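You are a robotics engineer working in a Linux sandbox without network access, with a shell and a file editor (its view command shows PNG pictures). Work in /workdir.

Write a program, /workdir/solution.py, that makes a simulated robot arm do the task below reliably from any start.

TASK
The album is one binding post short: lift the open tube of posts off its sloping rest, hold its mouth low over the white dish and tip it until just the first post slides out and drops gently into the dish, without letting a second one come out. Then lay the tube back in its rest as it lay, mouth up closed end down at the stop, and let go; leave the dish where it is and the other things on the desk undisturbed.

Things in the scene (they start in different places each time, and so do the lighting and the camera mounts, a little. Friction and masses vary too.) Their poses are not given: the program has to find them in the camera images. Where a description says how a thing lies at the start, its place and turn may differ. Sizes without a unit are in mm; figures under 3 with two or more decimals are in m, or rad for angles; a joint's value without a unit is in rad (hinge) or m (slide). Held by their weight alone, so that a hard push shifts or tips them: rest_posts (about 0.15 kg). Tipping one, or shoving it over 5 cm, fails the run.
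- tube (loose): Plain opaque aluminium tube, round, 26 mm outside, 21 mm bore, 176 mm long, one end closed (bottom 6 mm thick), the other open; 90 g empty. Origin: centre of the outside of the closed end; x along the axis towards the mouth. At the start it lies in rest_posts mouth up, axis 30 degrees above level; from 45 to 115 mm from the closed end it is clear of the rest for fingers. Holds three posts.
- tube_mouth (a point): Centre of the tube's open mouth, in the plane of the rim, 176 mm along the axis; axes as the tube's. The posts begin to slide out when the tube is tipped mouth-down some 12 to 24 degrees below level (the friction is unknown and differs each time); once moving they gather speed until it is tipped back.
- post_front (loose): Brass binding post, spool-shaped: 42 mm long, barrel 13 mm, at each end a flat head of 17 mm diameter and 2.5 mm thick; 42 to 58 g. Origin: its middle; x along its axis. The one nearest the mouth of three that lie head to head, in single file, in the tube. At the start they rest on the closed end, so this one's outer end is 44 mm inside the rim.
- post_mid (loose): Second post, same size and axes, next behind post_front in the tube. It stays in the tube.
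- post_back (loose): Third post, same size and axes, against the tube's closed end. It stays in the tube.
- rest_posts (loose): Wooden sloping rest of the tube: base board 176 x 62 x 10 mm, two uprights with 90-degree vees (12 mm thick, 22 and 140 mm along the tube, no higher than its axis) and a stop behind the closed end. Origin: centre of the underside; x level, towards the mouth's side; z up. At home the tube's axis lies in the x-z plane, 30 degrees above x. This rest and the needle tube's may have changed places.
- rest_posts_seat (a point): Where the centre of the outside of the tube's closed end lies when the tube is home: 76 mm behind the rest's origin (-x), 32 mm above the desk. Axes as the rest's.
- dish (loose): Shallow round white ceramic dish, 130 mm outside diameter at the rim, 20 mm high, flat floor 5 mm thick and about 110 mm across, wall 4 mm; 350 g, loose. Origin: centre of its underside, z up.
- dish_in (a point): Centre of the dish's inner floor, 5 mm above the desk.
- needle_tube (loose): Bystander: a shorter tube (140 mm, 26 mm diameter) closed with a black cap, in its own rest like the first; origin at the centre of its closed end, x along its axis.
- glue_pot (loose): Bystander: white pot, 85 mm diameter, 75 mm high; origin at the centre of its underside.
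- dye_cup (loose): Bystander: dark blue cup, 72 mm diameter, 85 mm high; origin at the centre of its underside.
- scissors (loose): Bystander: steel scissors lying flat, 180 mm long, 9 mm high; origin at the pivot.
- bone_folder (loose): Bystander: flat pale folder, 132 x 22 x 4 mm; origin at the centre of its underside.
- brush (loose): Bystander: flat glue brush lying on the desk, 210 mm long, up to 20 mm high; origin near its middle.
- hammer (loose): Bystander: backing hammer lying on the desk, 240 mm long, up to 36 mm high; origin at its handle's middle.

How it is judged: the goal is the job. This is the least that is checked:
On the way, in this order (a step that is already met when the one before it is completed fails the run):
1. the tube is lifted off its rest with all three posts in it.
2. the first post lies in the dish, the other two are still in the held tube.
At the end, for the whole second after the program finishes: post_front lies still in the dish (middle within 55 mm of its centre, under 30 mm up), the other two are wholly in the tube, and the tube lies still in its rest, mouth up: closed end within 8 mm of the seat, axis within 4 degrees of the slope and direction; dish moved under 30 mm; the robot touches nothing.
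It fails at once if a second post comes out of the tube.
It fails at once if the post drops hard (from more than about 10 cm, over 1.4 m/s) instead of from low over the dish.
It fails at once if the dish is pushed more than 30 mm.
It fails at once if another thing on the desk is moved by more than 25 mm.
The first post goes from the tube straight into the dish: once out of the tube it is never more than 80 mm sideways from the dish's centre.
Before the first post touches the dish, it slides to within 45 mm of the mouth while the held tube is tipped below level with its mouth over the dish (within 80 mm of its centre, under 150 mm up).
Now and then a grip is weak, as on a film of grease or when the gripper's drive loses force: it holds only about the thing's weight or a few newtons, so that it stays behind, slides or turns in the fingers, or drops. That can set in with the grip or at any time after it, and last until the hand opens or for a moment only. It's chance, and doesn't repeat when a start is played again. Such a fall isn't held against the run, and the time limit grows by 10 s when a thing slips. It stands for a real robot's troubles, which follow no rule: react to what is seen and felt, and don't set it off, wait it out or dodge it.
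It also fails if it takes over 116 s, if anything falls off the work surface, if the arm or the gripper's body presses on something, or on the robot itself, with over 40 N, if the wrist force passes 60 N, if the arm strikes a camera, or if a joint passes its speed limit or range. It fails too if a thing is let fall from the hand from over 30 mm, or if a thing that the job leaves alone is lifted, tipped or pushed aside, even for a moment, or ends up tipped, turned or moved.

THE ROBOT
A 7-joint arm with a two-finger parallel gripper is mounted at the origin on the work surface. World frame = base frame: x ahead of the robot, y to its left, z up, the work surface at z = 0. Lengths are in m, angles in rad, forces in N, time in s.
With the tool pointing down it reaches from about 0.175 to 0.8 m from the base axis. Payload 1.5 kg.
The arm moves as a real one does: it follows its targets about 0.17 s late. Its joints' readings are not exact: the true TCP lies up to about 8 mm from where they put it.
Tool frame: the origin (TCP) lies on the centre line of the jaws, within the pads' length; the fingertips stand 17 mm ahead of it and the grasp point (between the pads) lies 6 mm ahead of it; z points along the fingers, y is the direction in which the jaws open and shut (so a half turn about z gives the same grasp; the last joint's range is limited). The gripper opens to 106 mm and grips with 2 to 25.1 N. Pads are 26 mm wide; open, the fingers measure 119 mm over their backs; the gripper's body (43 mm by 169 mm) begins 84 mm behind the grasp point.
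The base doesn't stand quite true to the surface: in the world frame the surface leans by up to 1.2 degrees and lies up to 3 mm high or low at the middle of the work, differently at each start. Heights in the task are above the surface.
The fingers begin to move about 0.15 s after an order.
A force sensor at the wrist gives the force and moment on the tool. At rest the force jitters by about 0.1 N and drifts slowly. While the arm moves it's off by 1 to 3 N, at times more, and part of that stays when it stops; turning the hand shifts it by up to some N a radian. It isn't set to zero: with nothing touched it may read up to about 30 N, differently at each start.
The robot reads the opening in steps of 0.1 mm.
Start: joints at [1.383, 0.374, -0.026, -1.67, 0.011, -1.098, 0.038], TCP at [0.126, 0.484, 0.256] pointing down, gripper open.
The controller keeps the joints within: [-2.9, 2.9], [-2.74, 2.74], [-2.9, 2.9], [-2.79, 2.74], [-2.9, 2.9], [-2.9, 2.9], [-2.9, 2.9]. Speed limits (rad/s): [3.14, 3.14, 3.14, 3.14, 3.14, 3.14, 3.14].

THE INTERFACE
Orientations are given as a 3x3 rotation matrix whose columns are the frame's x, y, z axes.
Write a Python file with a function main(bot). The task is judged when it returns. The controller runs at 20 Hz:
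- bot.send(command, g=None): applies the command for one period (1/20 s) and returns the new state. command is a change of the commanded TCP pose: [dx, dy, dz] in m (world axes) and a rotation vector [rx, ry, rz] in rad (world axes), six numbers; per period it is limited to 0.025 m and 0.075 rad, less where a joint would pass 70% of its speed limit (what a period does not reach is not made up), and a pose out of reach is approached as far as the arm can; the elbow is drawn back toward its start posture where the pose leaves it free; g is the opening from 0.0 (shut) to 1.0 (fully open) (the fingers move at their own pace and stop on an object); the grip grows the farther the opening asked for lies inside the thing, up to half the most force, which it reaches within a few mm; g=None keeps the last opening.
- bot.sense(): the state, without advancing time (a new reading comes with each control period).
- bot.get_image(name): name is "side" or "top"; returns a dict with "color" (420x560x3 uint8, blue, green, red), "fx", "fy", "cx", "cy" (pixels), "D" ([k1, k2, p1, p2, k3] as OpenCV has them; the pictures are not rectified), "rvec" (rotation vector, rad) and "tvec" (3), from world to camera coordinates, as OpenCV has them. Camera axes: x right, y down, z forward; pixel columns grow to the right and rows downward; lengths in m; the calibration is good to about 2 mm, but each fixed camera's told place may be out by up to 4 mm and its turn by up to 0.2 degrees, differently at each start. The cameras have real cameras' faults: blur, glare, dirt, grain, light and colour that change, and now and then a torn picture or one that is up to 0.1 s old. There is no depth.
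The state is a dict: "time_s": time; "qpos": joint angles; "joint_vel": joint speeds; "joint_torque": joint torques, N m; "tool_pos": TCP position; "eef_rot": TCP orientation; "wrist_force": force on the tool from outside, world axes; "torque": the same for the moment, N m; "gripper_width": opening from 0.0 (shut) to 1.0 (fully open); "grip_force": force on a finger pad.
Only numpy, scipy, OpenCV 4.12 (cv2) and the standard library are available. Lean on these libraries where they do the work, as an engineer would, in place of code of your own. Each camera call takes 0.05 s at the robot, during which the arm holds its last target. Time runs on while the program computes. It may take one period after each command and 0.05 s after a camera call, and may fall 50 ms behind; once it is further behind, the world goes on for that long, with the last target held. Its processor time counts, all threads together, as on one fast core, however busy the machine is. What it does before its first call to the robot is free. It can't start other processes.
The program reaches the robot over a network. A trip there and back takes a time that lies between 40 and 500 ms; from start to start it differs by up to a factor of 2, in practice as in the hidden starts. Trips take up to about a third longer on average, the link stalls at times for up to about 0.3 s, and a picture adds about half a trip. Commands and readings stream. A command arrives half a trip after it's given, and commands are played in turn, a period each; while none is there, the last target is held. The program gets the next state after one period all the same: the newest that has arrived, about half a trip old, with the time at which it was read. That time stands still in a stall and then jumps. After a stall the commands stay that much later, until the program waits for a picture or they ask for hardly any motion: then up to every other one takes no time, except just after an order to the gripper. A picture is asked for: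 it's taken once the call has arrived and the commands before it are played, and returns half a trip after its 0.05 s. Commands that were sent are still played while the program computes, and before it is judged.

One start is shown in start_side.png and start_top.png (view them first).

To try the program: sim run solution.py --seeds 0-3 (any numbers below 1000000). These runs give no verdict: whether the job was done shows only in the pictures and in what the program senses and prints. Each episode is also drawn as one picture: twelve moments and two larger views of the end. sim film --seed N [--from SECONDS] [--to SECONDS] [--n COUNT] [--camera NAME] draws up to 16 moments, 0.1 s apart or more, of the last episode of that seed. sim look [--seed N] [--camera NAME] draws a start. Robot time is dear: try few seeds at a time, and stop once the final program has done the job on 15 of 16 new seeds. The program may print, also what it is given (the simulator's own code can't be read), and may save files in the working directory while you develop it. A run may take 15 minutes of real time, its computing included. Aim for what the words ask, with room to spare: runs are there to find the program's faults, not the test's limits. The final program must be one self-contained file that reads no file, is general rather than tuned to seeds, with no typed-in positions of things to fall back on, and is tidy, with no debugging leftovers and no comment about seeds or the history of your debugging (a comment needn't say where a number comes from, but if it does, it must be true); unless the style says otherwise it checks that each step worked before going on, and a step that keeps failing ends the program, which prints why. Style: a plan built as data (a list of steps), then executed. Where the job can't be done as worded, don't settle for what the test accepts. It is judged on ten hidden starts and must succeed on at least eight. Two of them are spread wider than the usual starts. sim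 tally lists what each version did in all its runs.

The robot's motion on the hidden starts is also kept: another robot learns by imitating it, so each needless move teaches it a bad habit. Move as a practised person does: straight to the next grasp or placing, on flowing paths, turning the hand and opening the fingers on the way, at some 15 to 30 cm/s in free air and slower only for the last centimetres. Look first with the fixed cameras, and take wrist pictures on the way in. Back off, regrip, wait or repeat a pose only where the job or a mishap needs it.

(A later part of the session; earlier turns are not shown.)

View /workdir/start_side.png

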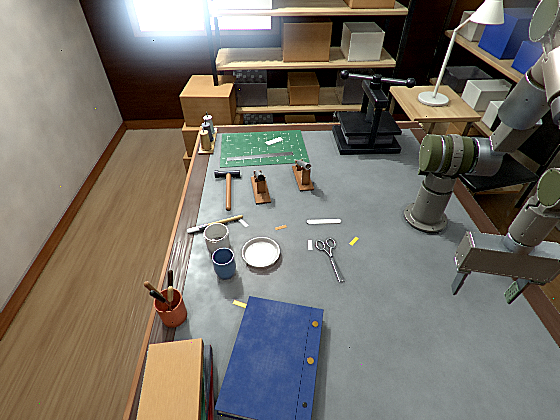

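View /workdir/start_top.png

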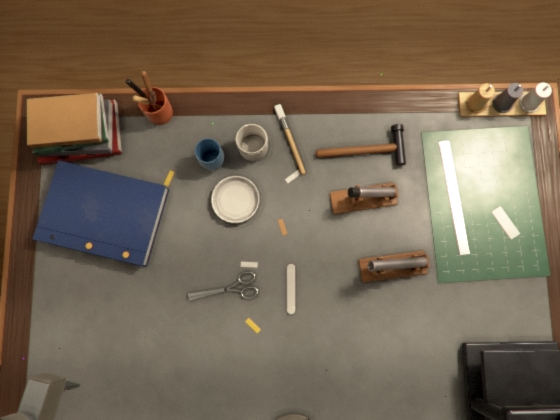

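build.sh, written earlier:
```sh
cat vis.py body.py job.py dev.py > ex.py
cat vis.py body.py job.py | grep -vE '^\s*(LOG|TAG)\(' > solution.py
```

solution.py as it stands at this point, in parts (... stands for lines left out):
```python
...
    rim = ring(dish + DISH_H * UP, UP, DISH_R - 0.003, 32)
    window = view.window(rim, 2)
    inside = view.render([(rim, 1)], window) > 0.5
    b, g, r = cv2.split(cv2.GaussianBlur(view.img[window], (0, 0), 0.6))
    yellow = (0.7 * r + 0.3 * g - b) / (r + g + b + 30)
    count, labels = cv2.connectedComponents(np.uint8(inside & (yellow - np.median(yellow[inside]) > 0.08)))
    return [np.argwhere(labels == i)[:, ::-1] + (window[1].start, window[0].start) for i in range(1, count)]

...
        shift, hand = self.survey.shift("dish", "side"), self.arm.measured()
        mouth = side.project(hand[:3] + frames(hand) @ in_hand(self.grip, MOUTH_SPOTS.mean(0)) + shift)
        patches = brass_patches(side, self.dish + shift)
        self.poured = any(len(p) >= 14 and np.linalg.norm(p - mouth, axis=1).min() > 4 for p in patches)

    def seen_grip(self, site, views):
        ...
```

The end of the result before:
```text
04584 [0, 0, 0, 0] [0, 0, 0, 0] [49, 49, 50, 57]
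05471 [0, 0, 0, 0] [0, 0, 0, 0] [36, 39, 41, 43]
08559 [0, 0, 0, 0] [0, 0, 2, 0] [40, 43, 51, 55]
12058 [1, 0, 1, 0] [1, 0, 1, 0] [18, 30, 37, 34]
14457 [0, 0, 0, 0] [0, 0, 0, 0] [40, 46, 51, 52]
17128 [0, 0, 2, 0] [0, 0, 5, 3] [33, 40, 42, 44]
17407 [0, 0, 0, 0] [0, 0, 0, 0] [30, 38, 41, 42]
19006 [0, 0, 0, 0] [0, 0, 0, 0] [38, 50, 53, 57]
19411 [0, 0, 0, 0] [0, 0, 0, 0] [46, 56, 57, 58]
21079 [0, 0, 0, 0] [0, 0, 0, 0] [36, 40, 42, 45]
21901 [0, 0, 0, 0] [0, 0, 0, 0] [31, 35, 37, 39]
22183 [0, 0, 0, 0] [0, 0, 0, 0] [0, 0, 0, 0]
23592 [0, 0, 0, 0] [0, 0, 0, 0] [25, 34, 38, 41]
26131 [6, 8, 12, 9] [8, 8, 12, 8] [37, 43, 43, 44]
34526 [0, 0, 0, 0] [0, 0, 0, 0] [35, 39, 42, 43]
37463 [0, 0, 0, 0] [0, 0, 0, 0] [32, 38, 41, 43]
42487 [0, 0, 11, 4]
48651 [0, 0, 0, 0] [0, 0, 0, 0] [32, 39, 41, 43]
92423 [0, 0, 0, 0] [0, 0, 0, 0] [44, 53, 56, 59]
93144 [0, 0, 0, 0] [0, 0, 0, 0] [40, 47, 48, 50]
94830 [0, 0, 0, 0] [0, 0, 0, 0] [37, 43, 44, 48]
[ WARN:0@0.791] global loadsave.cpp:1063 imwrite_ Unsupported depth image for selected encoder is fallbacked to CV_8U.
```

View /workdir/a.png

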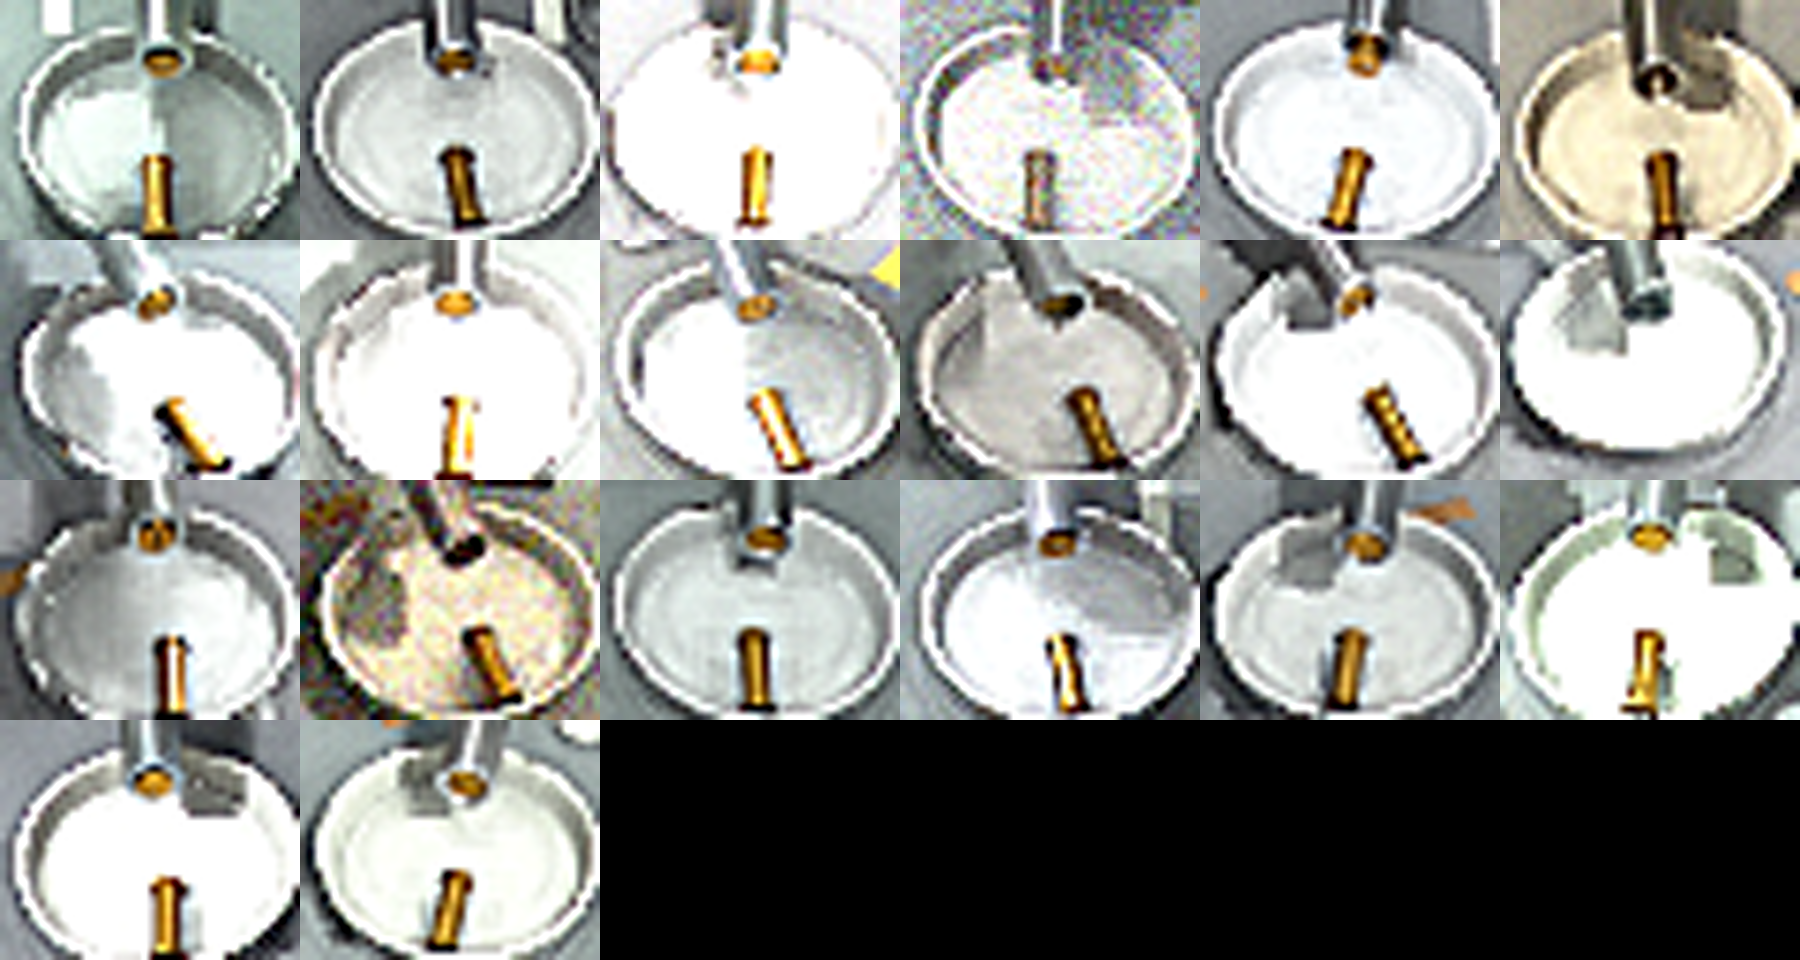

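```bash
cd /workdir; sed -i 's/cv2.GaussianBlur(view.img\[window\], (0, 0), 0.6)/cv2.GaussianBlur(view.img[window], (0, 0), 1.0)/; s/np.median(yellow\[inside\]) > 0.08/np.median(yellow[inside]) > 0.04/' body.py; sed -i 's/len(p) >= 14/len(p) >= 16/' job.py; sh build.sh; sed -n 1,420p solution.py
```

```bash
cd /workdir; sed -n '420,$p' solution.py
```

```text
"""Tip one binding post out of its tube into the dish, then lay the tube back in its rest.

Once the posts slide they are too quick to be stopped by feedback over the link. So the mouth is held just above
the dish's floor and a little less than one post's length from its far wall: the first post runs out until the
wall stops it, and it holds the others back. The tube is then tipped back and drawn off that post.
"""
from collections import Counter, namedtuple

import cv2
import numpy as np
from scipy.ndimage import convolve1d
from scipy.optimize import least_squares, linprog
from scipy.spatial.transform import Rotation

cv2.setNumThreads(1)
deg = np.radians

# Sizes of the things, in m.
TUBE_LEN, TUBE_R, BORE_R = 0.176, 0.013, 0.0105
SLOPE = deg(30)
SEAT = np.array([-0.076, 0.0, 0.032])
REST_AXIS = np.array([np.cos(SLOPE), 0.0, np.sin(SLOPE)])
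DISH_R, DISH_H, FLOOR_R, FLOOR_H = 0.065, 0.020, 0.055, 0.005
POT_R, POT_H, CUP_R, CUP_H = 0.0425, 0.075, 0.036, 0.085

# The hand frame lies at the grasp point: x along the pads' width towards the mouth, z up the fingers.
GRASP_AHEAD, JAW_SPAN = 0.006, 0.106
HOUSING = np.array([[-0.0205, -0.0835, 0.0925], [0.0205, 0.0835, 0.161]])  # opposite corners of the gripper's body
UP = np.array([0.0, 0.0, 1.0])


class StepFailed(Exception):
    """A step did not have the effect it should have."""


class TubeLost(StepFailed):
    """The tube is neither in the hand nor, as far as is known, in its rest."""


# ---------------------------------------------------------------- geometry

def turn(yaw, pitch=0.0, roll=0.0):
    """Frame whose x axis heads along yaw and rises by pitch."""
    return Rotation.from_euler("ZYX", [yaw, -pitch, roll]).as_matrix()


def box(x0, x1, half_y, z0, z1):
    return np.array([[x, y, z] for x in (x0, x1) for y in (-half_y, half_y) for z in (z0, z1)])


def ring(centre, axis, radius, n=16):
    u = np.cross(axis, [0.6, 0.8, 0.01])
    u /= np.linalg.norm(u)
    a = np.linspace(0, 2 * np.pi, n, endpoint=False)[:, None]
    return centre + radius * (np.cos(a) * u + np.sin(a) * np.cross(axis, u))


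def grid(*axes):
    return np.stack(np.meshgrid(*axes, indexing="ij"), -1).reshape(-1, len(axes))


CELL = 0.004
DESK_X, DESK_Y = np.meshgrid(np.arange(0.15, 0.92, CELL), np.arange(-0.55, 0.50, CELL), indexing="ij")


def desk_plane(z):
    return np.stack([DESK_X, DESK_Y, np.full_like(DESK_X, z)], -1)


# ---------------------------------------------------------------- pictures

class View:
    """One picture with its camera model."""

    def __init__(self, shot):
        self.img = shot["color"].astype(np.float32)
        self.focal, self.centre = np.array([shot["fx"], shot["fy"]]), np.array([shot["cx"], shot["cy"]])
        self.distortion = np.ravel(shot["D"])
        self.R = cv2.Rodrigues(np.asarray(shot["rvec"], float))[0]
        self.eye = -self.R.T @ np.ravel(shot["tvec"])

    def project(self, points):
        """Pixels of world points of any array shape (cv2.projectPoints is too slow for whole grids)."""
        c = (np.asarray(points) - self.eye) @ self.R.T
        x, y = c[..., 0] / c[..., 2], c[..., 1] / c[..., 2]
        k1, k2, p1, p2, k3 = self.distortion
        r2 = x * x + y * y
        k = 1 + r2 * (k1 + r2 * (k2 + r2 * k3))
        u = x * k + 2 * p1 * x * y + p2 * (r2 + 2 * x * x)
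        v = y * k + 2 * p2 * x * y + p1 * (r2 + 2 * y * y)
        return np.stack([u, v], -1) * self.focal + self.centre

    def sample(self, image, points):
        return cv2.remap(image, np.float32(self.project(points)), None, cv2.INTER_LINEAR,
                         borderMode=cv2.BORDER_REPLICATE)

    def at_height(self, point, z):
        """The place at height z that looks the same as point."""
        return self.eye + (point - self.eye) * (z - self.eye[2]) / (point[2] - self.eye[2])

    def across(self, point):
        """Two unit vectors square to the line of sight: to the picture's right, and down it."""
        ray = (point - self.eye) / np.linalg.norm(point - self.eye)
        right = np.cross(self.R[1], ray)
        right /= np.linalg.norm(right)
        return np.array([right, np.cross(ray, right)])

    def window(self, points, margin):
        uv, size = self.project(points), np.array(self.img.shape[1::-1])
        lo = np.clip(uv.min(0) - margin, 0, size - 2).astype(int)
        hi = np.clip(uv.max(0) + margin, lo + 2, size).astype(int)
        return np.s_[lo[1]:hi[1], lo[0]:hi[0]]

    def render(self, solids, window, fine=4):
        """Paint convex solids, given as (corner points, shade), one over the other."""
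        rows, cols = window
        size = (cols.stop - cols.start, rows.stop - rows.start)
        canvas = np.zeros((size[1] * fine, size[0] * fine), np.uint8)
        for points, shade in solids:
            uv = (self.project(points) - (cols.start, rows.start) + 0.5) * fine - 0.5
            cv2.fillConvexPoly(canvas, cv2.convexHull(np.int32(np.round(uv * 16))), int(255 * shade), shift=4)
        small = cv2.resize(canvas, size, interpolation=cv2.INTER_AREA)
        return cv2.GaussianBlur(np.float32(small) / 255, (0, 0), 0.8)

    def redness(self):
        """Wood's colour against the grey desk, whatever the brightness."""
        b, g, r = cv2.split(cv2.GaussianBlur(self.img, (0, 0), 0.6))
        red = (r - 0.5 * (g + b)) / (r + g + b + 20)
        return red - np.median(self.sample(red, desk_plane(0)[::3, ::3]))

    def gradients(self):
        """Colour gradients along rows and columns, in units of this picture's ordinary texture and grain."""
        smooth = np.sqrt(cv2.GaussianBlur(self.img, (0, 0), 0.6) + 8)
        gx, gy = (cv2.Sobel(smooth, -1, *order) for order in ((1, 0), (0, 1)))
        usual = np.median(np.linalg.norm(np.hypot(gx[::3, ::3], gy[::3, ::3]), axis=-1)) + 0.3
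        return gx / usual, gy / usual


def best_shift(view, point, score, reach=0.020):
    """The shift square to the line of sight at which score(shifts) peaks, and the peak."""
    axes, best = view.across(point), np.zeros(3)
    for span, step in ((reach, 0.00125), (0.00125, 0.00025)):
        k = np.arange(-span, span + step / 2, step)
        shifts = best + grid(k, k) @ axes
        values = score(shifts)
        best = shifts[values.argmax()]
    return best, values.max()


def find_bars(flat, length, width, count):
    """Poses (x, y, yaw) of the rectangles that are fullest in a map of the desk and empty along both flanks."""
    k = np.arange(-28, 29) * CELL
    kx, ky = np.meshgrid(k, k, indexing="ij")
    yaws, scores = deg(np.arange(0, 180, 7.5)), []
    for yaw in yaws:
        u, v = kx * np.cos(yaw) + ky * np.sin(yaw), ky * np.cos(yaw) - kx * np.sin(yaw)
        inner = (abs(u) < length / 2) & (abs(v) < width / 2)
        outer = (abs(u) < length / 2 + 0.016) & (abs(v) < width / 2 + 0.016) & ~inner
        bar, left, right = (cv2.filter2D(flat, -1, np.float32(m / m.sum()))
                            for m in (inner, outer & (v > 0), outer & (v < 0)))
        scores.append(bar - np.maximum(left, right))
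    best, which = np.max(scores, 0), np.argmax(scores, 0)
    best[np.hypot(DESK_X, DESK_Y) > 0.82] = -1
    found = []
    for _ in range(count):
        i = np.unravel_index(best.argmax(), best.shape)
        yaw, dx, dy = yaws[which[i]], DESK_X - DESK_X[i], DESK_Y - DESK_Y[i]
        found.append(np.array([DESK_X[i], DESK_Y[i], yaw]))
        u, v = dx * np.cos(yaw) + dy * np.sin(yaw), dy * np.cos(yaw) - dx * np.sin(yaw)
        best[(abs(u) < 0.85 * length) & (abs(v) < 0.8 * width)] = -1
    return found


# ---------------------------------------------------------------- the rests

def rest_model(length, upright):
    """Solids of a rest with its tube, shaded 1 where they are wood."""
    stop = box(-0.008, 0, 0.016, -0.020, 0.010) @ turn(0, SLOPE).T + SEAT
    solids = [(box(-0.088, 0.088, 0.031, 0, 0.010), 1), (stop, 1)]
    for x, _, z in (SEAT + s * REST_AXIS for s in (0.022, upright)):
        solids.append((box(x - 0.002, x + 0.010, 0.017, 0, z - 0.005), 1))
    tube = np.vstack([ring(SEAT + s * REST_AXIS, REST_AXIS, TUBE_R) for s in (0, length)])
    return solids + [(tube, 0)]


POSTS_REST, NEEDLE_REST = rest_model(TUBE_LEN, 0.140), rest_model(0.145, 0.105)


def placed(model, pose):
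    R = turn(pose[2])
    return [(points @ R.T + (pose[0], pose[1], 0), shade) for points, shade in model]


def fit_rest(view, red, model, start):
    """Move the model until its rendering matches the wood in the picture. Returns pose and match, 1 at best."""
    outline = [(points, 1) for points, _ in placed(POSTS_REST, start)]
    window = view.window(np.vstack([points for points, _ in outline]), 8)
    inside = view.render(outline, window)
    near = cv2.dilate(np.uint8(inside > 0.5), np.ones((13, 13), np.uint8)) > 0
    if not near.any():
        return start, 0.0
    ground = np.median(red[window][inside < 0.1])
    level = max(np.percentile(red[window][inside > 0.3], 70) - ground, 0.05)
    seen = np.clip(((red[window] - ground) / level - 0.15) / 0.7, 0, 1)
    unit = np.array([0.001, 0.001, 0.015])

    def misfit(q):
        return (view.render(placed(model, start + q * unit), window) - seen)[near]

    def jacobian(q):
        return np.stack([(misfit(q + e) - misfit(q - e)) / 2 for e in np.eye(3)], 1)

    sideways = np.array([-np.sin(start[2]), np.cos(start[2]), 0])
    first = min((mm * sideways for mm in (-18, -9, 0, 9, 18)), key=lambda q: np.sum(misfit(q) ** 2))
    fit = least_squares(misfit, first, jacobian, x_scale=4.0, max_nfev=8, xtol=1e-2, ftol=1e-3)
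    return start + fit.x * unit, 1 - 2 * fit.cost / max(np.sum(seen[near] ** 2), 1)


def find_rests(top):
    """Poses of the rest with the long open tube and of the one with the short capped tube."""
    red, fits = top.redness(), []
    for start in find_bars(top.sample(np.clip(red / 0.12, 0, 1), desk_plane(0.010)), 0.176, 0.062, 3):
        ways = [[fit_rest(top, red, model, start + (0, 0, flip)) for model in (POSTS_REST, NEEDLE_REST)]
                for flip in (0, -np.pi)]
        fits.append(max(ways, key=lambda way: max(match for _, match in way)))
    pairs = [(a[0], b[1]) for a in fits for b in fits if a is not b]
    (posts, match), (needles, _) = max(pairs, key=lambda pair: pair[0][1] + pair[1][1])
    if match < 0.75:
        raise StepFailed("the tube's rest is not to be seen")
    return fit_rest(top, red, POSTS_REST, posts)[0], needles


# ---------------------------------------------------------------- round things

def find_round(top, image, radius, height, away_from=None):
    """Centre of the rim of this size that stands out best as lighter in image, and the share of it that does."""
    flat = top.sample(image, desk_plane(height))
    score = np.zeros_like(flat)
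    for dx, dy, _ in ring(np.zeros(3), UP, 1 / CELL, 32):
        inner, outer = (cv2.warpAffine(flat, np.float32([[1, 0, -r * dy], [0, 1, -r * dx]]), flat.shape[::-1],
                                       borderMode=cv2.BORDER_REPLICATE) for r in (radius - 0.003, radius + 0.005))
        score += np.clip((inner - outer) / 0.1, -1, 1) / 32
    if away_from is not None:
        score[np.hypot(DESK_X - away_from[0], DESK_Y - away_from[1]) < DISH_R + radius / 2] = -1
    i = np.unravel_index(score.argmax(), score.shape)
    return np.array([DESK_X[i], DESK_Y[i], height]), score[i]


def fit_dish(view, start):
    """Centre of the dish's rim as this view has it, and the rim's contrast, 1 at best."""
    gray = cv2.GaussianBlur(view.img.mean(2), (0, 0), 0.5)
    inner, outer = (ring(start, UP, r, 48) for r in (DISH_R - 0.002, DISH_R + 0.003))

    def contrast(shifts):
        step = view.sample(gray, inner + shifts[:, None]) - view.sample(gray, outer + shifts[:, None])
        return np.tanh(step / 80).mean(1)

    shift, quality = best_shift(view, start, contrast, 0.015)
    return start + shift, quality


# ---------------------------------------------------------------- the hand, the tube in it, the post

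def edge_contrast(gradients, ends):
    """Contrast (0 to 1) across each short line piece; ends has shape (poses, pieces, 2, 2), in pixels."""
    d = ends[..., 1, :] - ends[..., 0, :]
    d /= np.linalg.norm(d, axis=-1, keepdims=True) + 1e-9
    u = np.linspace(0.125, 0.875, 4)[:, None]
    uv = np.float32(ends[..., :1, :] * (1 - u) + ends[..., 1:, :] * u)
    gx, gy = (cv2.remap(g, uv.reshape(len(uv), -1, 2), None, cv2.INTER_LINEAR).reshape(*uv.shape[:-1], 3).mean(-2)
              for g in gradients)
    across = np.linalg.norm(gx * d[..., 1:] - gy * d[..., :1], axis=-1)
    along = np.linalg.norm(gx * d[..., :1] + gy * d[..., 1:], axis=-1)
    contrast = np.maximum(across - along, 0)
    return contrast / (contrast + 2.0)


def fit_hand(view, hand):
    """Where the gripper's housing is seen relative to where the joints put it: shift, and contrast."""
    R = turn(*hand[3:])
    eye = R.T @ (view.eye - hand[:3])
    facing = np.array([eye < HOUSING[0], eye > HOUSING[1]])
    pieces, weights = [], []
    for k, count, weight in ((0, 2, 2), (1, 8, 1), (2, 3, 2)):
        i, j = (k + 1) % 3, (k + 2) % 3
        for a, b in np.ndindex(2, 2):
            if facing[a, i] or facing[b, j]:
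                line = np.linspace(*HOUSING, count + 1)
                line[:, i], line[:, j] = HOUSING[a, i], HOUSING[b, j]
                pieces += zip(line[:-1], line[1:])
                weights += [weight] * count
    centre = hand[:3] + R @ HOUSING.mean(0)
    ends = view.project(np.array(pieces) @ R.T + hand[:3])
    weights = weights * np.linalg.norm(ends[:, 1] - ends[:, 0], axis=-1)
    gradients = view.gradients()

    def contrast(shifts):
        moved = view.project(centre + shifts) - view.project(centre)
        return edge_contrast(gradients, ends + moved[:, None, None]) @ weights / weights.sum()

    return best_shift(view, centre, contrast, 0.0175)


MOUTH_SPOTS = np.vstack([ring(np.array([TUBE_LEN, 0, 0]), np.array([1.0, 0, 0]), radius, n)
                         for radius, n in ((0.004, 6), (0.008, 12), (0.0115, 18), (0.014, 20))])


def mouth_pattern(view, spots):
    """Brightness at the spots on the tube's mouth, for each pose, scaled for correlation."""
    values = view.sample(view.img.mean(2), spots)
    values -= values.mean(1, keepdims=True)
    return values / (np.linalg.norm(values, axis=1, keepdims=True) + 1e-6)


def tube_likeness(view, tails, mouths):
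    """For each place of the tube's two ends, how well its outline and the sheen along its crest show."""
    axis = (mouths - tails) / np.linalg.norm(mouths - tails, axis=1, keepdims=True)
    flank = np.cross(axis, view.eye - tails)
    flank /= np.linalg.norm(flank, axis=1, keepdims=True)
    away = np.cross(axis, flank) * np.sign(np.sum(axis * (view.eye - tails), 1, keepdims=True))
    crest = tails + np.linspace(0, 1, 9)[1:-1, None, None] * (mouths - tails)
    a = np.linspace(0, np.pi, 4)[:, None, None]
    end = TUBE_R * (np.cos(a) * flank + np.sin(a) * away)
    loop = np.vstack([mouths + end, crest[::-1] - TUBE_R * flank, tails - end, crest + TUBE_R * flank])
    pixels = view.project(loop).transpose(1, 0, 2)
    outline = edge_contrast(view.gradients(), np.stack([pixels, np.roll(pixels, 1, axis=1)], 2)).mean(1)
    light = np.log(view.img.mean(2) + 10)
    left, middle, right = (view.sample(light, crest + y * flank) for y in (-0.010, 0, 0.010))
    return outline + 0.4 * np.tanh((2 * middle - left - right) / 0.4).mean(0)


def find_fallen_tube(before, top, last_hand):
    """Closed end and mouth of the tube in the top view, from what is new near where the hand lost it.

    The mouth is taken to be the end nearer to the heading that it had in the hand.
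    """
    def refine(middle, yaw, along, aside, swivel):
        q = grid(along, aside, yaw + deg(swivel))
        middles = middle + (q * (1, 1, 0)) @ turn(yaw).T
        half = TUBE_LEN / 2 * np.stack([np.cos(q[:, 2]), np.sin(q[:, 2]), 0 * q[:, 2]], 1)
        ends = np.array([middles - half, middles + half])
        gain = tube_likeness(top, *ends) - 0.7 * np.maximum(tube_likeness(before, *ends), 0)
        i = gain.argmax()
        return gain[i], middles[i], q[i, 2], ends[:, i]

    old, new = (np.linalg.norm(np.hypot(*view.gradients()), axis=2) for view in (before, top))
    flat = top.sample(np.clip((new - cv2.dilate(old, np.ones((3, 3))) - 0.5) / 3, 0, 1), desk_plane(0.020))
    flat *= np.hypot(DESK_X - last_hand[0], DESK_Y - last_hand[1]) < 0.3
    fits = [refine(np.array([x, y, 0.020]), yaw + np.pi * np.round((last_hand[3] - yaw) / np.pi),
                   np.linspace(-0.04, 0.04, 9), np.linspace(-0.014, 0.014, 15), np.linspace(-7.5, 7.5, 11))
            for x, y, yaw in find_bars(flat, TUBE_LEN, 0.032, 3)]
    _, middle, yaw, _ = max(fits, key=lambda fit: fit[0])
    gain, _, _, ends = refine(middle, yaw, np.linspace(-0.04, 0.04, 41), [-0.001, 0, 0.001], [-1, 0, 1])
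    if gain < 0.5:
        raise StepFailed("the tube is nowhere to be seen")
    return ends


def resting_heights(tail, mouth, dish):
    """Heights of the tube's two ends when it lies on the desk and the dish with its weight as low as can be."""
    s = np.linspace(0, 1, 60)
    radius = np.linalg.norm((tail + s[:, None] * (mouth - tail) - dish)[:, :2], axis=1)
    ground = np.interp(radius, [FLOOR_R, DISH_R - 0.005, DISH_R, DISH_R + 0.003], [FLOOR_H, DISH_H, DISH_H, 0])
    lowest = linprog([0.55, 0.45], A_ub=-np.stack([1 - s, s], 1), b_ub=-ground)
    return dish[2] + TUBE_R + lowest.x


def brass_patches(view, dish):
    """Pixel lists of the brass-coloured patches seen against the dish."""
    rim = ring(dish + DISH_H * UP, UP, DISH_R - 0.003, 32)
    window = view.window(rim, 2)
    inside = view.render([(rim, 1)], window) > 0.5
    b, g, r = cv2.split(cv2.GaussianBlur(view.img[window], (0, 0), 1.0))
    yellow = (0.7 * r + 0.3 * g - b) / (r + g + b + 30)
    count, labels = cv2.connectedComponents(np.uint8(inside & (yellow - np.median(yellow[inside]) > 0.04)))
    return [np.argwhere(labels == i)[:, ::-1] + (window[1].start, window[0].start) for i in range(1, count)]


class Survey:
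    """Least-squares fusion of sightings of the rest, the dish and the hand near each of them.

    At each of the two sites the unknowns are the thing's place and the errors of both cameras and of the arm.
    Seeing thing and hand in the same camera cancels that camera's error.
    """

    def __init__(self):
        self.names = [(site, what) for site in ("rest", "dish") for what in ("thing", "top", "side", "arm")]
        self.rows = {}
        for what, change in (("top", 0.001), ("side", 0.001), ("arm", 0.0025)):
            self.tell(("size", what), np.eye(3), {("rest", what): 0.5, ("dish", what): 0.5}, np.zeros(3), 0.0035)
            self.tell(("change", what), np.eye(3), {("rest", what): 1, ("dish", what): -1}, np.zeros(3), change)
        self.tell("height", UP[None], {("rest", "thing"): 0.5, ("dish", "thing"): 0.5}, np.zeros(3), 0.003)
        self.tell("lean", UP[None], {("rest", "thing"): 1, ("dish", "thing"): -1}, np.zeros(3), 0.003)

    def tell(self, key, axes, terms, value, sigma):
        """Along axes, the weighted sum of the unknowns in terms equals value."""
        axes = axes / np.reshape(sigma, (-1, 1))
        self.rows[key] = np.hstack([terms.get(name, 0) * axes for name in self.names]), axes @ value

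    def saw(self, site, what, camera, axes, value, sigma):
        self.tell((site, what, camera), axes, {(site, what): 1, (site, camera): 1}, value, sigma)

    def move(self, site, by):
        """The thing at this site has been moved since it was seen."""
        x = np.hstack([by * (name == (site, "thing")) for name in self.names])
        self.rows = {key: (a, value + a @ x) for key, (a, value) in self.rows.items()}

    def solve(self):
        A, b = np.vstack([a for a, _ in self.rows.values()]), np.hstack([v for _, v in self.rows.values()])
        start = np.linalg.lstsq(A, b, rcond=None)[0]
        fit = least_squares(lambda x: A @ x - b, start, lambda x: A, loss="huber", f_scale=2.0, x_scale=0.001)
        return dict(zip(self.names, fit.x.reshape(-1, 3)))

    def place(self, site):
        """The thing's origin in the arm's own readings."""
        x = self.solve()
        return x[site, "thing"] - x[site, "arm"]

    def shift(self, site, camera):
        """What to add to a place in the arm's readings to get it as the camera sees it."""
```

```text
        """What to add to a place in the arm's readings to get it as the camera sees it."""
        x = self.solve()
        return x[site, "arm"] + x[site, camera]


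# ---------------------------------------------------------------- the arm

PERIOD = 0.05
FAST, BRISK, SLOW, CREEP = 0.27, 0.19, 0.10, 0.04  # m/s
SWING = 0.25  # m of path that one radian of the hand's turn counts for
FIRM_GRIP = 8.0  # N
LAST_JOINT = 2.6  # rad


def frames(poses):
    return Rotation.from_euler("ZYX", poses[..., 3:] * (1, -1, 1)).as_matrix()


def raised(pose, height):
    return pose + (0, 0, height, 0, 0, 0)


class Arm:
    """Streams smooth paths of hand poses (x, y, z, yaw, pitch, roll) and watches the grip."""

    def __init__(self, bot):
        self.bot, self.state = bot, bot.sense()
        self.hand_in_tool = np.diag([1.0, -1.0, -1.0])
        self.pose = np.zeros(6)
        self.pose = self.measured()
        self.holding = self.weakened = False
        self.last_held = self.pose

    def measured(self):
        R = self.state["eef_rot"] @ self.hand_in_tool
        yaw, dip, roll = Rotation.from_matrix(R).as_euler("ZYX")
        yaw += 2 * np.pi * np.round((self.pose[3] - yaw) / (2 * np.pi))
        return np.r_[self.state["tool_pos"] - GRASP_AHEAD * R[:, 2], yaw, -dip, roll]

    def opening(self):
        return self.state["gripper_width"] * JAW_SPAN

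    def last_joint_excess(self, pose):
        """Roughly how far beyond its comfortable range the last joint would be at pose."""
        def joint(p):
            x, y, _ = p[:3] + 0.6 * frames(p)[:, 2]
            return np.arctan2(y, x) - p[3]
        return max(abs(self.state["qpos"][6] + joint(pose) - joint(self.pose)) - LAST_JOINT, 0)

    def face(self, goal):
        """Of the equal ways to hold the hand at goal, half turns apart, take the nearest one within reach."""
        def cost(half_turns):
            pose = goal - (0, 0, 0, half_turns * np.pi, 0, 0)
            return abs(pose[3] - self.pose[3]) + 100 * self.last_joint_excess(pose)

        half_turns = min(range(-2, 3), key=cost)
        self.pose[3] += half_turns * np.pi
        if half_turns % 2:
            self.hand_in_tool = self.hand_in_tool @ np.diag([-1.0, -1.0, 1.0])
            self.pose[4:] *= -1

    def step(self, pose, opening=None):
        old, new = frames(self.pose), frames(pose)
        shift = pose[:3] - self.pose[:3] + GRASP_AHEAD * (new[:, 2] - old[:, 2])
        command = np.r_[shift, Rotation.from_matrix(new @ old.T).as_rotvec()]
        self.state = self.bot.send(command, None if opening is None else opening / JAW_SPAN)
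        self.pose = np.array(pose)
        if self.holding:
            self.last_held = self.pose
            self.weakened |= self.state["grip_force"] < FIRM_GRIP
            if self.opening() < TUBE_R:
                self.holding = False
                raise TubeLost("the tube has left the fingers")

    def hold(self, seconds, until=lambda: False):
        """Stay put; returns whether until() came true."""
        return until() or self.follow([self.pose] * round(seconds / PERIOD), until=until)

    def follow(self, poses, opening=None, until=lambda: False):
        for pose in poses:
            self.step(pose, opening)
            if until():
                return True
        return False

    def path(self, legs, blend):
        """One pose per period through legs of (pose, speed), with corners and speeds blended over blend seconds."""
        poses = np.array([self.pose] + [pose for pose, _ in legs])
        d = np.diff(poses, axis=0)
        lengths = np.maximum(np.linalg.norm(d[:, :3], axis=1), SWING * np.linalg.norm(d[:, 3:], axis=1))
        times = np.r_[0, np.cumsum(lengths / [speed for _, speed in legs])]
        half = round(blend / PERIOD / 2)
        clock = np.arange(1 - half, times[-1] / PERIOD + half + 1) * PERIOD
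        straight = np.stack([np.interp(clock, times, column) for column in poses.T], 1)
        kernel = np.hanning(2 * half + 3)[1:-1]
        return convolve1d(straight, kernel / kernel.sum(), axis=0, mode="nearest")

    def move(self, *legs, blend=0.3, opening=None, until=lambda: False):
        """Follow the legs; returns whether until() cut the move short."""
        return self.follow(self.path(legs, blend), opening, until)

    def contact(self, force):
        """A test for the hand being pushed up by force more than it is now, in two readings running."""
        load, felt = self.state["wrist_force"][2], [False]

        def touching():
            felt.append(self.state["wrist_force"][2] - load > force)
            return all(felt[-2:])
        return touching

    def work_fingers(self, opening):
        for width in np.linspace(self.opening(), opening, 7)[1:]:
            self.step(self.pose, width)

    def look(self, *cameras):
        """Pictures with the arm at rest; the commanded pose is brought into line with the readings."""
        self.hold(0.25)
        views = {name: View(self.bot.get_image(name)) for name in cameras}
        self.state = self.bot.sense()
        self.hold(1.0, until=lambda: np.abs(self.state["joint_vel"]).max() < 0.05)
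        self.pose = self.measured()
        return views


# ---------------------------------------------------------------- the job

GRIP = np.array([0.095, 0.005, 0.0])  # how the tube is held: distance from its closed end, depth in the jaws, tilt
CLEAR_OPENING = 0.060
GAP, LIP_HEIGHT = 0.032, 0.009  # from the mouth's lower lip to the dish's far wall, and to its floor
LIP, TAIL = np.array([TUBE_LEN, 0.0, -BORE_R]), np.zeros(3)
SAFE_TIP, MOST_TIP, TIP_RATE = deg(7), deg(32), deg(7)  # below level; the rate is per second
MARGIN = 0.020  # kept between the tube or the hand and other things


def in_hand(grip, points):
    """Points of the tube in the hand frame."""
    return (points + np.array([-grip[0], 0, grip[1]])) @ turn(0, grip[2]).T


class Job:
    """What is known about the scene, and the steps that act on it."""

    def __init__(self, bot):
        self.arm, self.survey = Arm(bot), Survey()
        self.start = self.arm.pose.copy()
        self.rest = self.dish = self.rest_yaw = self.pour_yaw = self.obstacles = None  # in the arm's readings
        self.first_top = self.rest_from_side = None  # what the cameras showed at first
        self.mouth = {}  # per camera, how the mouth looks with the tube at home
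        self.grip, self.gap = GRIP, GAP
        self.off_stop = 0.0  # how far up the slope from the stop the tube lies
        self.fallen = None  # both ends of the tube, if it lies somewhere else
        self.slipped = self.tipped = self.poured = False

    # Hand poses that put the tube where it is wanted.

    def hand_for(self, point, place, yaw, pitch):
        pitch -= self.grip[2]
        return np.r_[place - turn(yaw, pitch) @ in_hand(self.grip, point), yaw, pitch, 0]

    def home(self, along=0.0, off=0.0, pitch=SLOPE):
        """The tube's closed end at the seat, or along the slope and off it from there."""
        place = self.rest + turn(self.rest_yaw) @ SEAT + turn(self.rest_yaw, SLOPE) @ (along, 0, off)
        return self.hand_for(TAIL, place, self.rest_yaw, pitch)

    def pour(self, tip, up=0.0, back=0.0, yaw=None):
        """The tube tipped below level, its lip in the dish at the pouring place, or up and back from there."""
        yaw = self.pour_yaw if yaw is None else yaw
        lip = self.dish + turn(yaw) @ (FLOOR_R - self.gap - back, 0, FLOOR_H + LIP_HEIGHT + up)
        return self.hand_for(LIP, lip, yaw, -tip)

    def ready(self, yaw=None):
        """Over the dish, with the mouth still pointing up."""
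        return self.pour(-SLOPE, 0.125, 0.0, yaw)

    # Keeping clear of the other things.

    def clearance(self, poses):
        """Per pose, the distance of tube and hand from the obstacles: upright cylinders (x, y, radius, top)."""
        tube = in_hand(self.grip, grid(np.linspace(0, TUBE_LEN, 9), [0], [0]))
        fingers, housing = grid([0], [0], [0.010, 0.045]), grid([0], np.linspace(-0.07, 0.07, 5), [0.105])
        radii = np.repeat([TUBE_R, 0.022, 0.028], [len(tube), len(fingers), len(housing)])
        world = poses[:, None, :3] + np.vstack([tube, fingers, housing]) @ frames(poses).transpose(0, 2, 1)
        beside = np.linalg.norm(world[..., None, :2] - self.obstacles[:, :2], axis=-1) - self.obstacles[:, 2]
        above = world[..., None, 2] - self.obstacles[:, 3]
        return (np.hypot(np.maximum(beside, 0), np.maximum(above, 0)).min(2) - radii).min(1)

    def choose_pour_yaw(self):
        """The heading nearest to the rest's that leaves room behind the dish for the tube and the hand."""
        def cost(yaw):
            poses = np.array([self.ready(yaw), self.pour(-SLOPE / 2, 0.06, 0, yaw), self.pour(SAFE_TIP, yaw=yaw),
                              self.pour(MOST_TIP, yaw=yaw), self.pour(0, 0.028, 0.028, yaw)])
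            squeeze = max(MARGIN + 0.005 - self.clearance(poses).min(), 0)
            return abs(yaw - self.rest_yaw) + 100 * squeeze + 10 * self.arm.last_joint_excess(poses[3])

        self.pour_yaw = min(self.rest_yaw + deg(np.arange(-70, 71, 5)), key=cost)

    def route(self, goal):
        """The quickest arch to goal that draws clear of everything, turning the tube mouth-up on the way up."""
        start, paths = self.arm.pose, []
        for height, rise, fall in grid(np.arange(0.13, 0.24, 0.02), [0, 0.15, 0.3], [0.65, 0.85, 1]):
            up, down = (start + share * (goal - start) for share in (rise, fall))
            up[2] = down[2] = self.rest[2] + height
            up[4] = down[4] = goal[4]
            paths.append(self.arm.path([(up, BRISK), (down, FAST), (goal, BRISK)], 0.5))

        def cost(poses):
            room = self.clearance(poses)
            ends = [room[i] - 0.002 + 0.2 * np.linalg.norm(poses[:, :3] - poses[i, :3], axis=1) for i in (0, -1)]
            squeeze = np.maximum(np.minimum(MARGIN, np.minimum(*ends)) - room, 0).max()
            return len(poses) * PERIOD + 1000 * squeeze

        return min(paths, key=cost)

    # Seeing the hand and the tube in it.

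    def sight_hand(self, site):
        """Tie the arm's readings to both cameras near the rest or the dish."""
        views = self.arm.look("side", "top")
        hand = self.arm.measured()
        R = frames(hand)
        for name, view in views.items():
            shift, contrast = fit_hand(view, hand)
            if contrast > 0.28:
                across = view.across(hand[:3] + R @ HOUSING.mean(0))
                c, s = across @ R[:, 1] / np.linalg.norm(across @ R[:, 1])
                lengthwise = 0.004 if name == "top" else 0.001  # from above, the arm hides the housing's ends
                sigma = np.array([lengthwise, 0.001]) * max(0.5 / contrast, 1) ** 2
                self.survey.saw(site, "arm", name, np.array([[c, s], [-s, c]]) @ across, shift, sigma)
        self.rest, self.dish = self.survey.place("rest"), self.survey.place("dish")
        return views

    def spots_in_rest(self, offsets):
        """The mouth's spots of a tube that lies in the rest, displaced by offsets in its own frame."""
        seat = self.rest + turn(self.rest_yaw) @ SEAT
        return seat + (MOUTH_SPOTS + offsets[:, None]) @ turn(self.rest_yaw, SLOPE).T

    def learn_mouth(self, views):
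        spots = self.spots_in_rest(grid([0], np.linspace(-0.004, 0.004, 5), [0]))
        self.mouth = {name: mouth_pattern(view, spots + self.survey.shift("rest", name))
                      for name, view in views.items()}

    def mouth_match(self, views, site, spots):
        """For each pose of the spots, the correlation with the mouth as it looked at first."""
        return np.mean([(mouth_pattern(view, spots + self.survey.shift(site, name)) @ self.mouth[name].T).max(1)
                        for name, view in views.items()], 0)

    def see_tube_in_rest(self, views):
        """Follow the rest if it has been shifted, and find how far up the slope from the stop the tube lies."""
        side = views["side"]
        pose, match = fit_rest(side, side.redness(), POSTS_REST, self.rest_from_side)
        change = pose - self.rest_from_side
        if match > 0.6 and np.linalg.norm(change * (1, 1, 0.1)) > 0.005:
            self.survey.move("rest", np.r_[change[:2], 0])
            self.rest, self.rest_yaw, self.rest_from_side = self.survey.place("rest"), self.rest_yaw + change[2], pose
        offsets = grid(np.arange(-0.004, 0.035, 0.001), [-0.002, 0.002], [-0.002, 0, 0.002])
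        match = self.mouth_match(views, "rest", self.spots_in_rest(offsets)) - 4.0 * np.abs(offsets[:, 0])
        if match.max() < 0.53:
            raise TubeLost("the tube is not to be seen in its rest")
        along = offsets[match.argmax(), 0]
        self.off_stop = along if along > 0.0045 else 0.0

    def see_post_in_dish(self, side):
        """Note whether a post lies in the dish, apart from the tube's mouth."""
        shift, hand = self.survey.shift("dish", "side"), self.arm.measured()
        mouth = side.project(hand[:3] + frames(hand) @ in_hand(self.grip, MOUTH_SPOTS.mean(0)) + shift)
        patches = brass_patches(side, self.dish + shift)
        self.poured = any(len(p) >= 16 and np.linalg.norm(p - mouth, axis=1).min() > 4 for p in patches)

    def seen_grip(self, site, views):
        """How the tube sits in the hand by the look of its mouth: as believed, unless that fits clearly worse."""
        # A loose tube slides along its axis, and either sinks (drift < 0, in mm) or swings mouth-up (in degrees).
        along, drift = grid(np.arange(-0.024, 0.031, 0.002), np.arange(-20, 70, 1.5)).T
        grips = GRIP + np.stack([along, 0.001 * np.minimum(drift, 0), deg(np.maximum(drift, 0))], 1)
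        axes = Rotation.from_euler("Y", -grips[:, 2:]).as_matrix()
        tails = np.stack([-grips[:, 0], 0 * along, grips[:, 1]], 1)
        spots = (MOUTH_SPOTS + tails[:, None]) @ axes.transpose(0, 2, 1)
        hand = self.arm.measured()
        match = self.mouth_match(views, site, spots @ frames(hand).T + hand[:3])
        moved = np.linalg.norm(spots.mean(1) - in_hand(self.grip, MOUTH_SPOTS.mean(0)), axis=1)
        match -= 2.0 * moved
        as_believed = match[moved < (0.005 if site == "rest" else 0.008)].max()
        return grips[match.argmax()] if match.max() > max(as_believed + 0.15, 0.45) else self.grip

    def grip_in_doubt(self):
        return self.arm.weakened and not self.slipped

    def update_grip(self, site, views):
        """Note whether the tube has slipped; the top camera is asked only when there is a doubt."""
        if self.slipped or self.arm.weakened or self.seen_grip(site, views) is not self.grip:
            grip = self.seen_grip(site, views if "top" in views else {**views, **self.arm.look("top")})
            self.slipped |= self.arm.weakened or grip is not self.grip
            self.grip = grip

    def require_good_grip(self, site, views):
        self.update_grip(site, views)
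        if self.slipped:
            raise StepFailed("the tube is not firm in the fingers")

    def close_on_tube(self):
        arm = self.arm
        arm.work_fingers(2 * TUBE_R - 0.002)
        arm.step(arm.pose, 0.0)
        firm = arm.hold(1.2, until=lambda: arm.state["grip_force"] > FIRM_GRIP)
        if not firm or abs(arm.opening() - 2 * TUBE_R) > 0.003:
            raise StepFailed("the fingers have no firm hold on the tube")
        arm.holding, arm.weakened = True, False

    # The steps.

    def find_things(self):
        """Locate both rests, the dish, and the tall things that stand near it."""
        top, side = (View(self.arm.bot.get_image(name)) for name in ("top", "side"))
        posts, needles = find_rests(top)
        light = np.log(cv2.GaussianBlur(top.img, (0, 0), 0.7) + 10)
        rim, share = find_round(top, light.mean(2), DISH_R, DISH_H)
        if share < 0.6:
            raise StepFailed("the dish is not to be seen")
        yaws = [posts[2]]
        for name, view in (("top", top), ("side", side)):
            pose, match = fit_rest(view, view.redness(), POSTS_REST, posts)
            if match > 0.7:
                place = np.r_[pose[:2], 0]
                self.survey.saw("rest", "thing", name, view.across(place), place, 0.001)
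                yaws.append(pose[2])
            if name == "side":
                self.rest_from_side = pose
            seen, contrast = fit_dish(view, rim)
            if contrast > 0.2 or name == "top":
                self.survey.saw("dish", "thing", name, view.across(seen), seen - DISH_H * UP, 0.001)
        self.rest, self.dish = self.survey.place("rest"), self.survey.place("dish")
        self.rest_yaw = np.mean(yaws)

        pot, _ = find_round(top, light.mean(2), POT_R, POT_H, away_from=rim)
        cup, _ = find_round(top, light[..., 0] - light[..., 2], CUP_R, CUP_H, away_from=rim)
        obstacles = [(*pot[:2], POT_R, POT_H), (*cup[:2], CUP_R, CUP_H)]
        for pose, rise in ((posts, 0.0), (needles, 0.018)):
            for s in np.linspace(0, 0.145, 7):
                x, y, z = turn(pose[2]) @ (SEAT + s * REST_AXIS)
                obstacles.append((pose[0] + x, pose[1] + y, 0.020, z + rise))
        self.obstacles, self.first_top = np.array(obstacles), top

    def reach(self):
        """Bring the open hand just above the tube and correct its aim."""
        self.grip = GRIP
        hover = self.home(off=0.038)
        self.arm.face(hover)
        legs = [(hover, BRISK)]
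        distance = np.linalg.norm((self.arm.pose - hover)[:2])
        if distance > 0.06:
            above = hover + (self.arm.pose - hover) * 0.03 / distance
            above[2] = self.rest[2] + 0.175
            legs.insert(0, (above, FAST))
        self.arm.move(*legs, blend=0.6, opening=CLEAR_OPENING)
        views = self.sight_hand("rest")
        if self.mouth:
            self.see_tube_in_rest(views)
        else:
            self.learn_mouth(views)
        self.choose_pour_yaw()

    def grasp(self):
        """Come down astride the tube and close the fingers on it."""
        self.arm.move((self.home(self.off_stop), SLOW), blend=0.4)
        self.close_on_tube()
        self.slipped = False

    def lift(self):
        """Raise the tube just off the vees and see that it came along."""
        self.arm.move((raised(self.arm.pose, 0.020), SLOW), until=self.grip_in_doubt)
        self.require_good_grip("rest", self.arm.look("side"))

    def carry(self):
        """Bring the mouth over the dish, still pointing up, and correct the aim there."""
        if self.arm.follow(self.route(self.ready()), until=self.grip_in_doubt):
            self.require_good_grip("rest", self.arm.look("side", "top"))
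        views = self.sight_hand("dish")
        if self.tipped:
            self.see_post_in_dish(views["side"])
        self.require_good_grip("dish", views)

    def tip(self):
        """Lower the mouth into the dish and tip about its lip until the posts have slid."""
        arm, history = self.arm, []

        def slid():
            """The posts' run down the tube is a step in the wrist's moment, over its trend from tipping."""
            now, pitch = arm.state["time_s"], arm.measured()[4]
            if pitch < -deg(4):
                history.append((now, pitch, arm.state["torque"] @ turn(self.pour_yaw)[:, 1]))
            earlier = np.array([row for row in history if row[0] < now - 0.7])
            if len(earlier) < 10 or pitch > -deg(13) or np.ptp(earlier[:, 1]) < deg(4):
                return False
            trend = np.polyfit(earlier[:, 1], earlier[:, 2], 1)
            return all(moment - np.polyval(trend, pitch) > 0.08 for _, pitch, moment in history[-3:])

        legs = [(self.pour(deg(3), up=0.022), BRISK), (self.pour(deg(11), up=0.002), CREEP)]
        legs += [(self.pour(tip), SWING * TIP_RATE) for tip in np.linspace(deg(14), MOST_TIP, 7)]
        self.tipped = True
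        if not arm.move(*legs, blend=0.4, until=lambda: slid() or arm.weakened):
            arm.hold(0.8, until=slid)
        arm.hold(0.2)
        if arm.weakened and arm.pose[4] > -SAFE_TIP:
            raise StepFailed("the grip gave way")

    def draw_back(self):
        """Tip back until the posts stay put, draw the mouth off the first one, and see it lie in the dish."""
        tips, ups = np.linspace(-self.arm.pose[4], SAFE_TIP, 5)[1:], np.linspace(0.001, 0.006, 4)
        legs = [(self.pour(tip, up), SLOW) for tip, up in zip(tips, ups)]
        self.arm.move(*legs, (self.pour(deg(6), 0.010, 0.018), CREEP), (self.pour(0, 0.028, 0.028), SLOW))
        self.see_post_in_dish(self.arm.look("side")["side"])
        if not self.poured:
            self.gap += 0.004
            raise StepFailed("no post lies in the dish")

    def bring_back(self):
        """Carry the tube to just above its rest and see how it sits in the fingers."""
        arm = self.arm
        if self.grip_in_doubt():
            arm.move((np.r_[arm.pose[:2], max(arm.pose[2], self.dish[2] + 0.12), arm.pose[3], SLOPE, 0], BRISK))
            self.update_grip("dish", arm.look("side", "top"))
        hover = raised(self.home(0.002, pitch=SLOPE + self.grip[2]), 0.040 if self.slipped else 0.022)
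        if np.linalg.norm((arm.pose - hover)[:2]) > 0.03:
            if arm.follow(self.route(hover), until=self.grip_in_doubt):
                raise StepFailed("the grip gave way")
            self.update_grip("rest", arm.look("side"))

    def lay_down(self):
        """Set the closed end at the stop, then the tube in the vees, stopping on contact."""
        arm = self.arm
        legs = [(self.home(0.002 + TUBE_R * np.sin(tilt), 0.003, SLOPE + tilt), SLOW)
                for tilt in np.linspace(self.grip[2], 0, 4)]
        legs.append((self.home(0.001), CREEP))
        if self.slipped:
            legs = [(pose, CREEP) for pose, _ in legs] + [(self.home(0.001, -0.008), CREEP / 3)]
        arm.move(*legs, until=arm.contact(4.0))
        arm.hold(0.15)

    def let_go(self):
        """Open the fingers wide enough to clear the tube."""
        self.arm.holding = False
        self.arm.work_fingers(CLEAR_OPENING)
        if not self.arm.hold(1.5, until=lambda: self.arm.opening() > 0.04):
            raise StepFailed("the fingers did not open")

    def withdraw(self):
        """Take the hand away along its fingers and see that the tube lies at home."""
        arm = self.arm
        if np.linalg.norm((arm.pose - self.home())[:3]) < 0.06:
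            arm.move((arm.pose + np.r_[0.07 * frames(arm.pose)[:, 2], 0, 0, 0], BRISK), blend=0.4)
        self.see_tube_in_rest(arm.look("side", "top"))
        if self.off_stop:
            raise StepFailed("the tube lies short of the stop")

    # Steps for when the tube has been lost.

    def stand_back(self):
        """Take the hand back to where it started, out of the cameras' way."""
        arm = self.arm
        up = np.r_[arm.pose[:2], max(arm.pose[2], self.rest[2] + 0.19), arm.pose[3:]]
        yaw = arm.pose[3] + np.arctan2(self.start[1], self.start[0]) - np.arctan2(up[1], up[0])
        arm.move((up, BRISK), (np.r_[self.start[:3], yaw, 0, 0], FAST), blend=0.5)

    def find_tube(self):
        """See whether the tube fell back into its rest, or else where it lies; the fall may have moved the dish."""
        views, shift = self.arm.look("side", "top"), self.survey.shift("dish", "top")
        top, rim = views["top"], self.dish + shift + DISH_H * UP
        self.survey.move("dish", top.at_height(fit_dish(top, rim)[0], rim[2]) - rim)
        self.dish = self.survey.place("dish")
        self.fallen = None
        try:
            self.see_tube_in_rest(views)
        except TubeLost:
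            ends = find_fallen_tube(self.first_top, top, self.arm.last_held)
            heights = resting_heights(*(ends - shift), self.dish)
            self.fallen = [top.at_height(end, z + shift[2]) - shift for end, z in zip(ends, heights)]

    def pick_up(self):
        """Take a fallen tube from above, fingertips short of its underside, and turn it mouth-up."""
        arm, (tail, mouth) = self.arm, self.fallen
        dx, dy, dz = mouth - tail
        self.grip = GRIP * (1, 0, 0)
        goal = self.hand_for(TAIL, tail + 0.001 * UP, np.arctan2(dy, dx), np.arctan2(dz, np.hypot(dx, dy)))
        if self.clearance(np.linspace(goal, raised(goal, 0.1), 10)).min() < -0.008:
            raise StepFailed("the fallen tube lies too close to other things")
        arm.face(goal)
        arm.move((raised(goal, 0.15), FAST), (raised(goal, 0.018), BRISK), blend=0.5, opening=0.050)
        arm.hold(0.4)
        if arm.move((goal, CREEP / 2), until=arm.contact(3.0)):
            arm.move((raised(arm.measured(), 0.002), CREEP))
        self.close_on_tube()
        self.slipped = True
        mouth_up = np.r_[goal[:2], self.rest[2] + 0.16, goal[3], SLOPE, 0]
        level = np.r_[goal[:2], goal[2] + 0.03, goal[3], max(goal[4], 0), 0]
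        arm.move((level, SLOW), (mouth_up, BRISK), blend=0.4)


# ---------------------------------------------------------------- the plan

Step = namedtuple("Step", "act needed", defaults=[lambda job: True])

FETCH = [Step(Job.reach), Step(Job.grasp), Step(Job.lift)]
POUR = [Step(act, lambda job: not job.poured) for act in (Job.carry, Job.tip, Job.draw_back)]
PUT_BACK = [Step(act, lambda job: job.arm.holding) for act in (Job.bring_back, Job.lay_down, Job.let_go)]
FINISH = [Step(Job.withdraw)]
PLAN = [Step(Job.find_things)] + FETCH + POUR + PUT_BACK + FINISH

OPEN = [Step(Job.let_go)]
RETRIEVE = [Step(Job.stand_back), Step(Job.find_tube), Step(Job.pick_up, lambda job: job.fallen is not None)]
TRIES = 3


def replan(job, failed, why):
    """The steps that are left to do after a failure."""
    afresh = FETCH + POUR + PUT_BACK + FINISH
    then = FINISH if job.poured else afresh
    if failed is Job.find_things:
        return PLAN
    if job.arm.holding:
        sound = not (job.slipped or job.arm.weakened)
        return POUR + PUT_BACK + FINISH if sound else PUT_BACK + then
    if failed in (Job.lift, Job.lay_down, Job.let_go):
        return OPEN + then
    if failed is Job.find_tube:
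        return RETRIEVE[1:] + PUT_BACK + then
    if failed is Job.pick_up or isinstance(why, TubeLost):
        return OPEN + RETRIEVE + PUT_BACK + then
    return OPEN + afresh


def main(bot):
    job, todo, failures = Job(bot), list(PLAN), Counter()
    while todo:
        act, needed = todo.pop(0)
        try:
            if needed(job):
                act(job)
        except StepFailed as why:
            failures[act] += 1
            print(f"{act.__name__} failed: {why}")
            if failures[act] == TRIES:
                print(f"Giving up: {act.__name__} failed {TRIES} times.")
                return
            todo = list(replan(job, act, why))
    print("The post lies in the dish and the tube is back in its rest.")
```

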